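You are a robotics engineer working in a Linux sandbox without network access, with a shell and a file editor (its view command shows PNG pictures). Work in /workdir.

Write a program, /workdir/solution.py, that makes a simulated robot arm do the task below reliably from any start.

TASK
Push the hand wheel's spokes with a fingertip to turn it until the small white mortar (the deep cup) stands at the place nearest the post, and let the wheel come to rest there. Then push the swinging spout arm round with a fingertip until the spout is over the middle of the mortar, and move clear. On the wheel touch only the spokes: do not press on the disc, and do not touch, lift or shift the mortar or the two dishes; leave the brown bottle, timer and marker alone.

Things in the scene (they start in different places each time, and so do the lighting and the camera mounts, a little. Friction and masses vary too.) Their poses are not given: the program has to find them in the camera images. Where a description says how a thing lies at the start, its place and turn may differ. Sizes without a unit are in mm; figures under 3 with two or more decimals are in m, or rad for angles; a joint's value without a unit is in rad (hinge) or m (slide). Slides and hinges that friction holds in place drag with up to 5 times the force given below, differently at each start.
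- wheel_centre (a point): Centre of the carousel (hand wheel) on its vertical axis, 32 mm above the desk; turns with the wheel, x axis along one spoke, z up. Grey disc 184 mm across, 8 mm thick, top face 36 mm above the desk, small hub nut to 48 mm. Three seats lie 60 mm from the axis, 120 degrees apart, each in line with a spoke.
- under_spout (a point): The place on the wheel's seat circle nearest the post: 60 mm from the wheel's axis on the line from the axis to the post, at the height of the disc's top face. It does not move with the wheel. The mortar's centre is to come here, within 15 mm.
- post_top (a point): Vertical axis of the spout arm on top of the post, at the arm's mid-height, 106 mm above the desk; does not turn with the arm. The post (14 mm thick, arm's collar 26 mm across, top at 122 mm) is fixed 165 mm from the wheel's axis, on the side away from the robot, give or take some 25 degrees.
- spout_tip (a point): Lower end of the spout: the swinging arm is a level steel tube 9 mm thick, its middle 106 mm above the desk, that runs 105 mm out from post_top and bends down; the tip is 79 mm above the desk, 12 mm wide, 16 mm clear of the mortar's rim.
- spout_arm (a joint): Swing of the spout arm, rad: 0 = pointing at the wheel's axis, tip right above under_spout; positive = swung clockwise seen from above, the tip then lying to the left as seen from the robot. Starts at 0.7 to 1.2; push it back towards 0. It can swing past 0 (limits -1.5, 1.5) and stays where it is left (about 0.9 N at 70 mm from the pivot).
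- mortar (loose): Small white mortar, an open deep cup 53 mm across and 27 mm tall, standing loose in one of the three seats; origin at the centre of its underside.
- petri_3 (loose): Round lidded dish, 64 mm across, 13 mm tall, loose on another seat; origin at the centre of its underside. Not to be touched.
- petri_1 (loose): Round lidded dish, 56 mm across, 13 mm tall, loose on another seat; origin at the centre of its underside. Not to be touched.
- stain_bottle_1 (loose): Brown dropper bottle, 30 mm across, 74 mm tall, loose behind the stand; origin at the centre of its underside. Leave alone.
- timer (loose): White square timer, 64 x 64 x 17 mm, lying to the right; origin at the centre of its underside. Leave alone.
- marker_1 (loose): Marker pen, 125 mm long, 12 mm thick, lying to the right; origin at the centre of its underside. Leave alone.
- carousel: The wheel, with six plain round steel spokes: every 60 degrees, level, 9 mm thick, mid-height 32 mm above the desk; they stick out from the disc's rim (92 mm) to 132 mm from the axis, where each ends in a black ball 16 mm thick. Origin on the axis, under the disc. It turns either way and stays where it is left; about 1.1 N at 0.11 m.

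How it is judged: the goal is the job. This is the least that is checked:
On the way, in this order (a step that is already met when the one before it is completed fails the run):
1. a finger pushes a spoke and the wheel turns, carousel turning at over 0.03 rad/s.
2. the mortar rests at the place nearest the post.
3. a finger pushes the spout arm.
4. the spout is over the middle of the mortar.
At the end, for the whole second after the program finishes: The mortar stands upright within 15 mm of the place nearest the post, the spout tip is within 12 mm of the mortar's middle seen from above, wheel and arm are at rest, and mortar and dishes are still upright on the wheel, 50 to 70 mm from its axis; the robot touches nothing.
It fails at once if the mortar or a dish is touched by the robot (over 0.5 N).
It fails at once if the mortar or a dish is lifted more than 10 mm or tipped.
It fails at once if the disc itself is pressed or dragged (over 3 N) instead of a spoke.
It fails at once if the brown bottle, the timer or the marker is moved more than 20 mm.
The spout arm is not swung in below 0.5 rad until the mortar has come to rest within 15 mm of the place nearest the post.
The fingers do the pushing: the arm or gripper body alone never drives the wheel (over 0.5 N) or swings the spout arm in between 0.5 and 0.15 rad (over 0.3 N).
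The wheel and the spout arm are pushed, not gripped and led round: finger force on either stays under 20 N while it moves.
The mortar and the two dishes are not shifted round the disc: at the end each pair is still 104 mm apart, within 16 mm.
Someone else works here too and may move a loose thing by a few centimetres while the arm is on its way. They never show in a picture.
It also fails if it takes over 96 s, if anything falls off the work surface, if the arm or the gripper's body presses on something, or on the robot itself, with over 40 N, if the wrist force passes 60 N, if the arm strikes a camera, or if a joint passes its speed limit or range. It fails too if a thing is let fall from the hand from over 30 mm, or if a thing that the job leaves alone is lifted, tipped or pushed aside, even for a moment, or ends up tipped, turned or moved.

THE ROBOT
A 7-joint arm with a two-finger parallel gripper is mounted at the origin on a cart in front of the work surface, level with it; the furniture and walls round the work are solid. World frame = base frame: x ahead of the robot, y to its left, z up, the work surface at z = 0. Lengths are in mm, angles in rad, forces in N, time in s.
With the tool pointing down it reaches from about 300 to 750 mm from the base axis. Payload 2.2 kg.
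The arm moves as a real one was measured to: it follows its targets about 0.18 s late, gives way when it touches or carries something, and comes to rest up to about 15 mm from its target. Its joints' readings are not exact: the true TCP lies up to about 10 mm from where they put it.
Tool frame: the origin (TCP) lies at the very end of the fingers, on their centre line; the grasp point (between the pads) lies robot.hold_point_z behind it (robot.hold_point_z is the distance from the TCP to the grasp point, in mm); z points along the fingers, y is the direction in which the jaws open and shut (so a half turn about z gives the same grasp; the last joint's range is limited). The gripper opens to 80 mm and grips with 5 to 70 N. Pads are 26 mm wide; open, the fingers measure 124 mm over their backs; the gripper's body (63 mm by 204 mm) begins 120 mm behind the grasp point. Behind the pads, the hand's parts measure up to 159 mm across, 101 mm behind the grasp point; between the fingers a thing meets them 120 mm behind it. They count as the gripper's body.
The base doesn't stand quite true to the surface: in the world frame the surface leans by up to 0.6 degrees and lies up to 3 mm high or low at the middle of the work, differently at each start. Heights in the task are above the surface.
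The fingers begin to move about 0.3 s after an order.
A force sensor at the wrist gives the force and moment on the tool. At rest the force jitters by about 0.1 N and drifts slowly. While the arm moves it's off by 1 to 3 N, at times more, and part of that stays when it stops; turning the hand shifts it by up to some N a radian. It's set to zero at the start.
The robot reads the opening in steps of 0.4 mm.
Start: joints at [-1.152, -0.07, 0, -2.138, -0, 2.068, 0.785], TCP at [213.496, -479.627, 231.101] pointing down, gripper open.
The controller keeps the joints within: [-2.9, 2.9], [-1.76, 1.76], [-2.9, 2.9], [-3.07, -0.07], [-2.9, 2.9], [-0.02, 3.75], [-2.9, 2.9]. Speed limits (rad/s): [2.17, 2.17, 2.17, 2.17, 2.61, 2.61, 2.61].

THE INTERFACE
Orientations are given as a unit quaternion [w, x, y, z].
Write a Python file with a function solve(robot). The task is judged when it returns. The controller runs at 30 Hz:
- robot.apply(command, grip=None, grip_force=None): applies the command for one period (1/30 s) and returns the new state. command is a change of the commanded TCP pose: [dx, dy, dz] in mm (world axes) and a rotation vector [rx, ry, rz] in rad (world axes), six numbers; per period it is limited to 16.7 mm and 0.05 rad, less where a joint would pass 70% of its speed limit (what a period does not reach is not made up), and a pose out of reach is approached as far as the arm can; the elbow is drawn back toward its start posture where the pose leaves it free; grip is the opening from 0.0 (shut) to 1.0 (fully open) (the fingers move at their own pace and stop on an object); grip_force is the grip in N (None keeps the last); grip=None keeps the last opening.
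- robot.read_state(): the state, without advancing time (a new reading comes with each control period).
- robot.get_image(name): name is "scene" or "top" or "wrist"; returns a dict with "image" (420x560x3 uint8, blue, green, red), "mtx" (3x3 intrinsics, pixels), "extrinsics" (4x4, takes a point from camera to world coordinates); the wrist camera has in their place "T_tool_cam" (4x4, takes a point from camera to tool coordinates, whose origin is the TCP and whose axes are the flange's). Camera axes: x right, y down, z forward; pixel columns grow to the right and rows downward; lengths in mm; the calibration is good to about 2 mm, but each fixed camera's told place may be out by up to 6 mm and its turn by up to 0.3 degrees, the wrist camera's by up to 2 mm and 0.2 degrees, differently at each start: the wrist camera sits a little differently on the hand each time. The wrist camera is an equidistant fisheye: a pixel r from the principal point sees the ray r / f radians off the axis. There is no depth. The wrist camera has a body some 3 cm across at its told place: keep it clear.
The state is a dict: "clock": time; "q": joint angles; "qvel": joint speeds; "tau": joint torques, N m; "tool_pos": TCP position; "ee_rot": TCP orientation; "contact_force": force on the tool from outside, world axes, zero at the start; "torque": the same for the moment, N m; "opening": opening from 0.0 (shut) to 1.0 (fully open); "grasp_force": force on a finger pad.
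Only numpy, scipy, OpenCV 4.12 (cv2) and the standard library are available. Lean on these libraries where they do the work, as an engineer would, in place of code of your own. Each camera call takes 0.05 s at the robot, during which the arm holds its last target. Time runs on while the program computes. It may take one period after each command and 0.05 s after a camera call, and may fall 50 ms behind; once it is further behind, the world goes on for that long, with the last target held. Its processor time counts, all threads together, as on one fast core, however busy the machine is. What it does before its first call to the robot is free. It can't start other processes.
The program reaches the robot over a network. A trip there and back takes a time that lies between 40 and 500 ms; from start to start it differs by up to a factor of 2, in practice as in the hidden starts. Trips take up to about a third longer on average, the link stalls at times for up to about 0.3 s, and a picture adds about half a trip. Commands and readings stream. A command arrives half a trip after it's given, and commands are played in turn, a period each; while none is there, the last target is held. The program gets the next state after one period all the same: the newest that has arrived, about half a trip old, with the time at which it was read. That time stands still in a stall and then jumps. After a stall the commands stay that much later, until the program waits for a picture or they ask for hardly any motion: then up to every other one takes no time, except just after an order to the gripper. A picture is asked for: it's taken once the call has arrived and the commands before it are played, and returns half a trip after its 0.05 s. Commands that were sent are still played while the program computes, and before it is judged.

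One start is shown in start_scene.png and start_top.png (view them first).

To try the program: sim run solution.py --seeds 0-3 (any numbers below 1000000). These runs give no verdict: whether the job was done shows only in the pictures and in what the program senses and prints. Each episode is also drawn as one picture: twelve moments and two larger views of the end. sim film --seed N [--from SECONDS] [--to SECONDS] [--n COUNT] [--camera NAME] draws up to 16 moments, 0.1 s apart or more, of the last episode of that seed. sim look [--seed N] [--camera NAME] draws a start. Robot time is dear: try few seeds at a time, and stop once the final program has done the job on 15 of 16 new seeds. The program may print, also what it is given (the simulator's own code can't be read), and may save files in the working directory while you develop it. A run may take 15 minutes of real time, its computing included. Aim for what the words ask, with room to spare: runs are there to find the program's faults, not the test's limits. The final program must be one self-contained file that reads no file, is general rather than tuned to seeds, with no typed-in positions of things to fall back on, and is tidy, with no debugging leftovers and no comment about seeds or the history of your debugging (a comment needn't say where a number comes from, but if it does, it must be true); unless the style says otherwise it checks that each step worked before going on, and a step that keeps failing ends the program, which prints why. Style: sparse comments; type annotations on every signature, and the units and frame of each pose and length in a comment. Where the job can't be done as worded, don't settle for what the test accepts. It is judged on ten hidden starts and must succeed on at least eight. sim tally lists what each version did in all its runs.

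View /workdir/start_scene.png

View /workdir/start_top.png

```bash
cd /workdir; ls -la; sim --help; sim run --help; sim look --help; sim film --help; nproc; python3 -V
```

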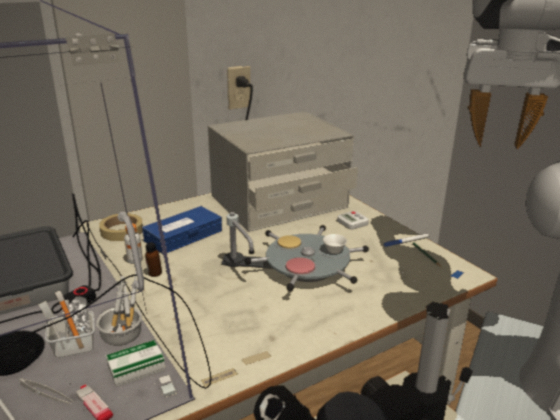

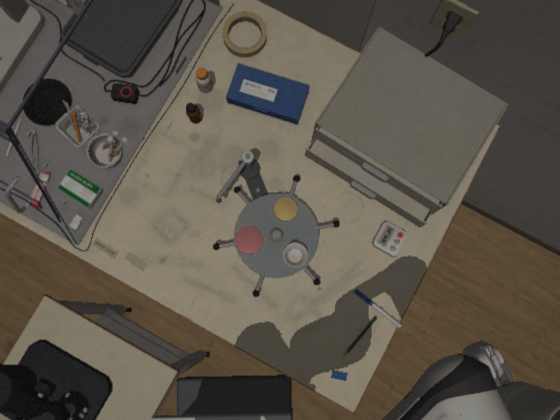

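```text
total 688
drwxr-xr-x  3 agent agent   4096 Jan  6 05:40 .
drwxr-xr-x 23 root  root    4096 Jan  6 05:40 ..
drwxr-xr-x  2 agent agent   4096 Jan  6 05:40 pics
-rw-r--r--  1 agent agent 346071 Jan  1  1970 start_scene.png
-rw-r--r--  1 agent agent 343777 Jan  1  1970 start_top.png
usage: sim [-h] {run,look,film,tally} ...

positional arguments:
  {run,look,film,tally}

options:
  -h, --help            show this help message and exit
usage: sim run [-h] [--seeds SEEDS] [--film] program

positional arguments:
  program

options:
  -h, --help     show this help message and exit
  --seeds SEEDS
  --film
usage: sim look [-h] [--seed SEED] [--camera CAMERA]

options:
  -h, --help       show this help message and exit
  --seed SEED
  --camera CAMERA
usage: sim film [-h] [--seed SEED] [--from START] [--to STOP] [--n N]
                [--camera CAMERA]

options:
  -h, --help       show this help message and exit
  --seed SEED
  --from START
  --to STOP
  --n N
  --camera CAMERA
4
Python 3.13.15
```

```bash
cd /workdir; mkdir -p d; cat > cap.py <<'E'
import numpy as np, cv2, pickle, time, os
def solve(robot):
    s=robot.read_state(); print(s, robot.hold_point_z, [a for a in dir(robot) if a[0]!='_'])
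    out={'s':s}
    for n in ['scene','top','wrist']:
        out[n]=robot.get_image(n); print(n,{k:v for k,v in out[n].items() if k!='image'}, robot.read_state()['clock'])
    pickle.dump(out,open('d/cap_%d.pkl'%(time.time()*1000),'wb'))
E
sim run cap.py --seeds 0-1; ls d pics; for i in 2 3; do sim look --seed $i --camera top; done; sim tally
```

```text
seed 0: ran (2.21 s)
  peaks (forces smoothed over 0.04 s; joint_speed as a share of its limit): {'wrist_N': 0.1, 'joint_speed': 0.0}
  printed:
    {'clock': 0.0, 'q': array([-1.15200277e+00, -7.13983788e-02,  3.87726581e-05, -2.13743485e+00,
           -2.63569850e-07,  2.06785724e+00,  7.85005275e-01]), 'qvel': array([-6.06532369e-04,  8.27195171e-05, -7.70308840e-04, -3.35082488e-04,
            2.96520101e-05,  6.25482987e-04, -2.24626583e-05]), 'tau': array([ -0.07111514, -27.25125363,  -0.13277689,  22.4680731 ,
             0.56604487,   2.33064179,   0.13879744]), 'tool_pos': array([ 213.67148942, -479.97529758,  232.03571946]), 'ee_rot': array([ 4.97103369e-04,  8.38656077e-01, -5.44660587e-01,  7.62685321e-04]), 'contact_force': array([0., 0., 0.]), 'torque': array([-0.00423751, -0.00274098, -0.00637389]), 'grasp_force': 0.0, 'opening': 1.0008447204968944} 18.9 ['PlanningError', 'apply', 'get_image', 'hold_point_z', 'read_state']
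    scene {'mtx': array([[551.41907548,   0.        , 288.89073819],
           [  0.        , 551.41907548, 219.71776218],
           [  0.        ,   0.        ,   1.        ]]), 'extrinsics': array([[-8.99829250e-01, -1.86363455e-01,  3.94431215e-01,
             9.07922132e+01],
           [-4.35557518e-01,  4.34444993e-01, -7.88382646e-01,
             7.97278067e+02],
           [-2.44329524e-02, -8.81207246e-01, -4.72098316e-01,
             6.56651482e+02],
           [ 0.00000000e+00,  0.00000000e+00,  0.00000000e+00,
             1.00000000e+00]])} 0.2167
    top {'mtx': array([[632.21020522,   0.        , 278.27755707],
           [  0.        , 632.21020522, 207.90224851],
           [  0.        ,   0.        ,   1.        ]]), 'extrinsics': array([[ 2.59006043e-03, -9.83531367e-01,  1.80718956e-01,
             3.63568851e+02],
           [-9.99991488e-01, -1.96696044e-03,  3.62701907e-03,
            -1.28654290e+02],
           [-3.21181998e-03, -1.80726812e-01, -9.83528090e-01,
             1.38519397e+03],
           [ 0.00000000e+00,  0.00000000e+00,  0.00000000e+00,
             1.00000000e+00]])} 0.525
    wrist {'mtx': array([[325.1922621 ,   0.        , 281.75972403],
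           [  0.        , 325.1922621 , 209.57113312],
           [  0.        ,   0.        ,   1.        ]]), 'T_tool_cam': array([[-1.11896587e-04, -9.64568286e-01, -2.63833297e-01,
             7.81445255e+01],
           [ 9.99998705e-01, -5.31488437e-04,  1.51899117e-03,
            -9.62600405e+00],
           [-1.60539506e-03, -2.63832785e-01,  9.64567097e-01,
            -1.85624003e+02],
           [ 0.00000000e+00,  0.00000000e+00,  0.00000000e+00,
             1.00000000e+00]])} 0.825
seed 1: ran (2.13 s)
  peaks (forces smoothed over 0.04 s; joint_speed as a share of its limit): {'wrist_N': 0.09, 'joint_speed': 0.0}
  printed:
    {'clock': 0.0, 'q': array([-1.15199954e+00, -7.13980282e-02,  7.63759567e-07, -2.13744023e+00,
            8.89367329e-07,  2.06786731e+00,  7.84998663e-01]), 'qvel': array([-5.19337545e-04,  4.39515488e-04,  6.86779757e-04,  4.45503834e-04,
            4.09213628e-04, -3.41014735e-04, -3.21814677e-05]), 'tau': array([  0.21212315, -27.30269394,   0.17130504,  22.4620833 ,
             0.57979765,   2.32804558,   0.13750528]), 'tool_pos': array([ 213.65567598, -479.98325101,  232.03391938]), 'ee_rot': array([ 4.96737442e-04,  8.38648280e-01, -5.44672590e-01,  7.65507211e-04]), 'contact_force': array([0., 0., 0.]), 'torque': array([ 0.00628982, -0.01439081,  0.00425767]), 'grasp_force': 0.0, 'opening': 1.0008447204968944} 18.9 ['PlanningError', 'apply', 'get_image', 'hold_point_z', 'read_state']
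    scene {'mtx': array([[551.41907548,   0.        , 288.89073819],
           [  0.        , 551.41907548, 219.71776218],
           [  0.        ,   0.        ,   1.        ]]), 'extrinsics': array([[-8.82010737e-01, -2.26517687e-01,  4.13215195e-01,
             1.12256871e+02],
           [-4.71217550e-01,  4.17773646e-01, -7.76800619e-01,
             8.19660513e+02],
           [ 3.32866059e-03, -8.79860738e-01, -4.75219951e-01,
             6.54661870e+02],
           [ 0.00000000e+00,  0.00000000e+00,  0.00000000e+00,
             1.00000000e+00]])} 0.2083
    top {'mtx': array([[632.21020522,   0.        , 278.27755707],
           [  0.        , 632.21020522, 207.90224851],
           [  0.        ,   0.        ,   1.        ]]), 'extrinsics': array([[-1.90514030e-02, -9.88726909e-01,  1.48513110e-01,
             3.74521549e+02],
           [-9.99808697e-01,  1.81819014e-02, -7.21029481e-03,
            -1.30880208e+02],
           [ 4.42876177e-03, -1.48622066e-01, -9.88884153e-01,
             1.37961920e+03],
           [ 0.00000000e+00,  0.00000000e+00,  0.00000000e+00,
             1.00000000e+00]])} 0.4833
    wrist {'mtx': array([[325.1922621 ,   0.        , 281.75972403],
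           [  0.        , 325.1922621 , 209.57113312],
           [  0.        ,   0.        ,   1.        ]]), 'T_tool_cam': array([[-1.11896587e-04, -9.64568286e-01, -2.63833297e-01,
             7.81444574e+01],
           [ 9.99998705e-01, -5.31488437e-04,  1.51899117e-03,
            -9.62536366e+00],
           [-1.60539506e-03, -2.63832785e-01,  9.64567097e-01,
            -1.85623847e+02],
           [ 0.00000000e+00,  0.00000000e+00,  0.00000000e+00,
             1.00000000e+00]])} 0.7583
2 run
d:
cap_1799214031267.pkl
cap_1799214031280.pkl

pics:
picture: /workdir/pics/look_1.png
picture: /workdir/pics/look_2.png
version 1, cap.py: 2 runs, on seeds 0-1; peak wrist force 0 N, highest fall 0 mm, largest shift of a thing to be left alone 0 mm
The program as it stands hasn't run.
```

```bash
cd /workdir; for i in 4 5 6 7 8 9 10 11 12 13; do sim look --seed $i --camera top; done; cat > v.py <<'E'
import pickle,glob,cv2,numpy as np
rows=[]
for f in sorted(glob.glob('d/cap*.pkl')):
    d=pickle.load(open(f,'rb')); rows.append(np.hstack([d[n]['image'] for n in ['scene','top','wrist']]))
cv2.imwrite('a.png',np.vstack(rows))
ims=[cv2.imread('pics/look_%d.png'%i) for i in range(1,13)]
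print(ims[0].shape)
cv2.imwrite('b.png',np.vstack([np.hstack(ims[i:i+3]) for i in range(0,12,3)]))
E
python3 v.py
```

View /workdir/a.png

View /workdir/b.png

```text
picture: /workdir/pics/look_3.png
picture: /workdir/pics/look_4.png
picture: /workdir/pics/look_5.png
picture: /workdir/pics/look_6.png
picture: /workdir/pics/look_7.png
picture: /workdir/pics/look_8.png
picture: /workdir/pics/look_9.png
picture: /workdir/pics/look_10.png
picture: /workdir/pics/look_11.png
picture: /workdir/pics/look_12.png
(420, 560, 3)
```

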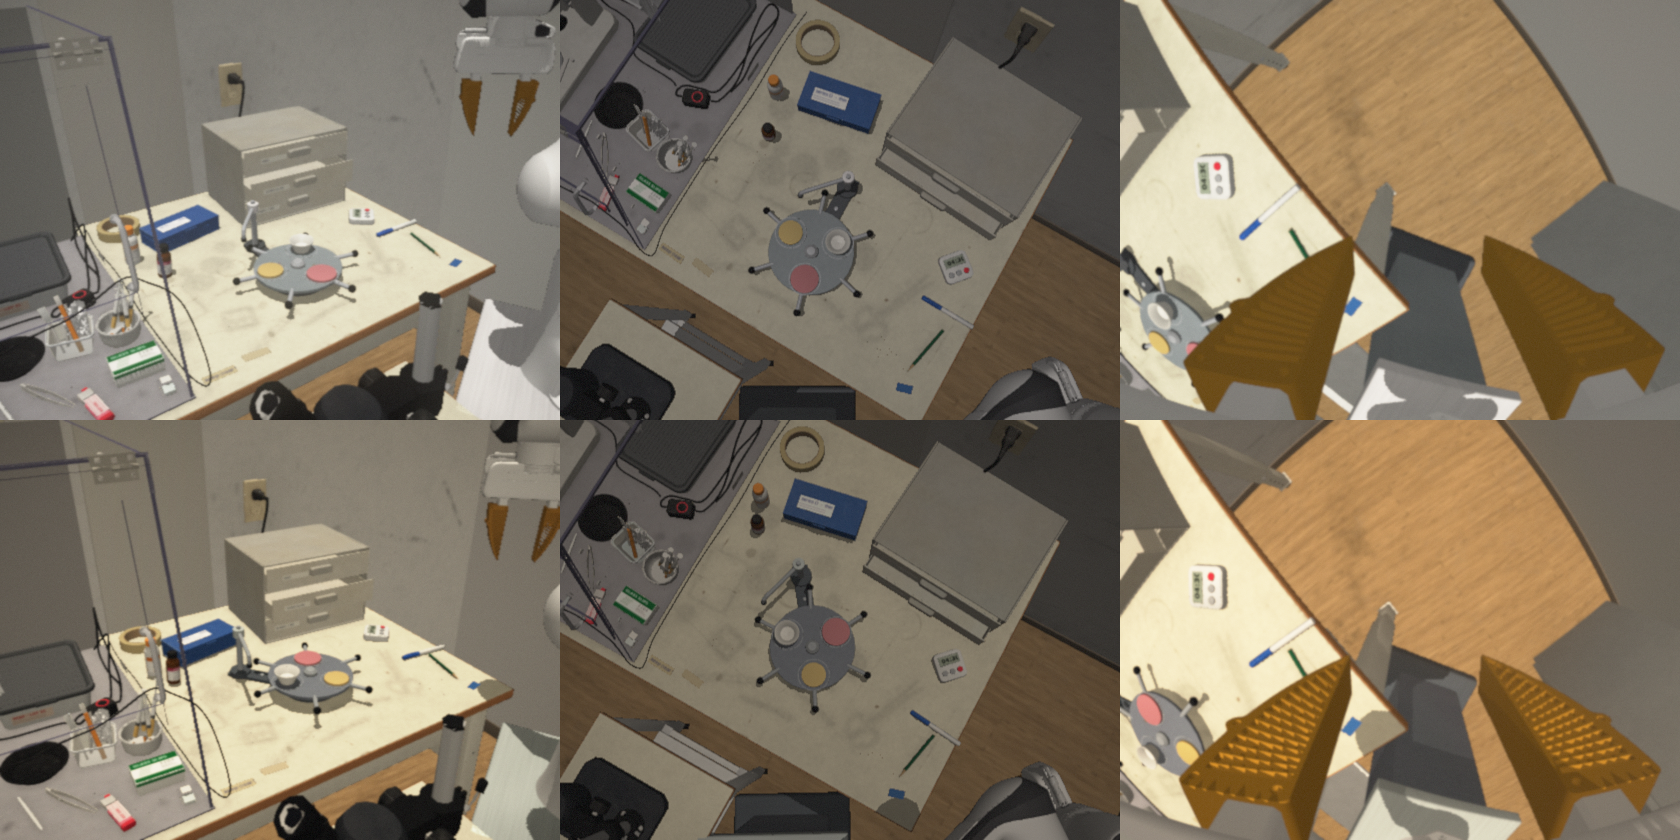

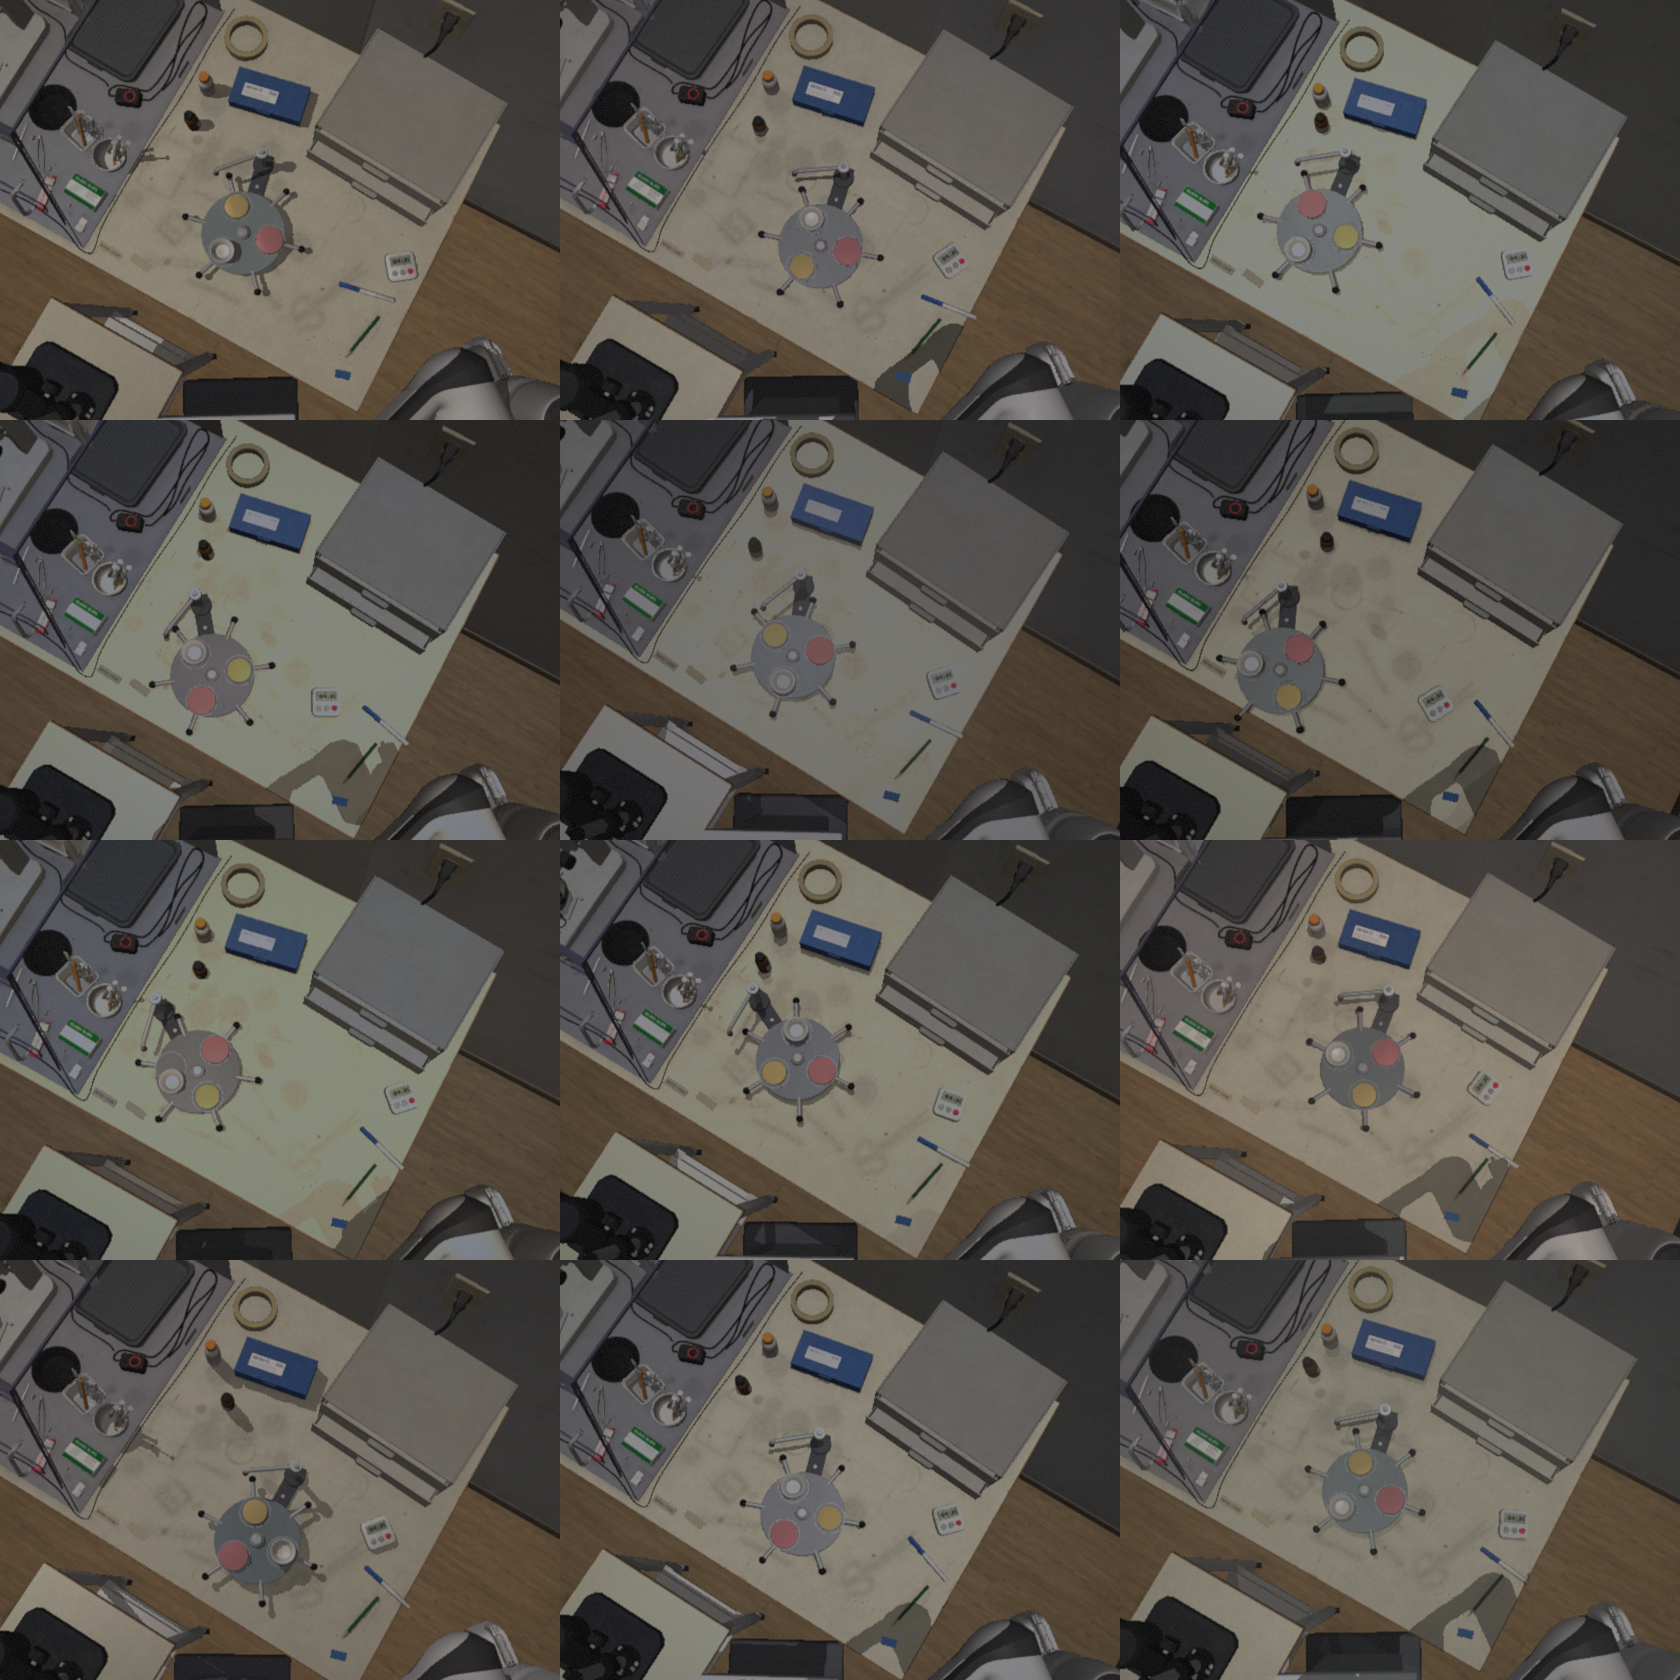

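```bash
cd /workdir; sim look --seed 8 --camera scene; sim look --seed 7 --camera scene; cat > v.py <<'E'
import pickle,glob,cv2,numpy as np
d=pickle.load(open(sorted(glob.glob('d/cap*.pkl'))[0],'rb'))
a=cv2.resize(d['scene']['image'],None,fx=2.5,fy=2.5,interpolation=cv2.INTER_CUBIC)
b=cv2.resize(d['top']['image'],None,fx=2.5,fy=2.5,interpolation=cv2.INTER_CUBIC)
cv2.imwrite('a.png',a);cv2.imwrite('b.png',cv2.convertScaleAbs(b,alpha=1.7))
cv2.imwrite('c.png',cv2.resize(np.hstack([cv2.imread('pics/look_13.png'),cv2.imread('pics/look_14.png')]),None,fx=1.6,fy=1.6))
E
python3 v.py
```

View /workdir/a.png

View /workdir/b.png

View /workdir/c.png

```text
picture: /workdir/pics/look_13.png
picture: /workdir/pics/look_14.png
```

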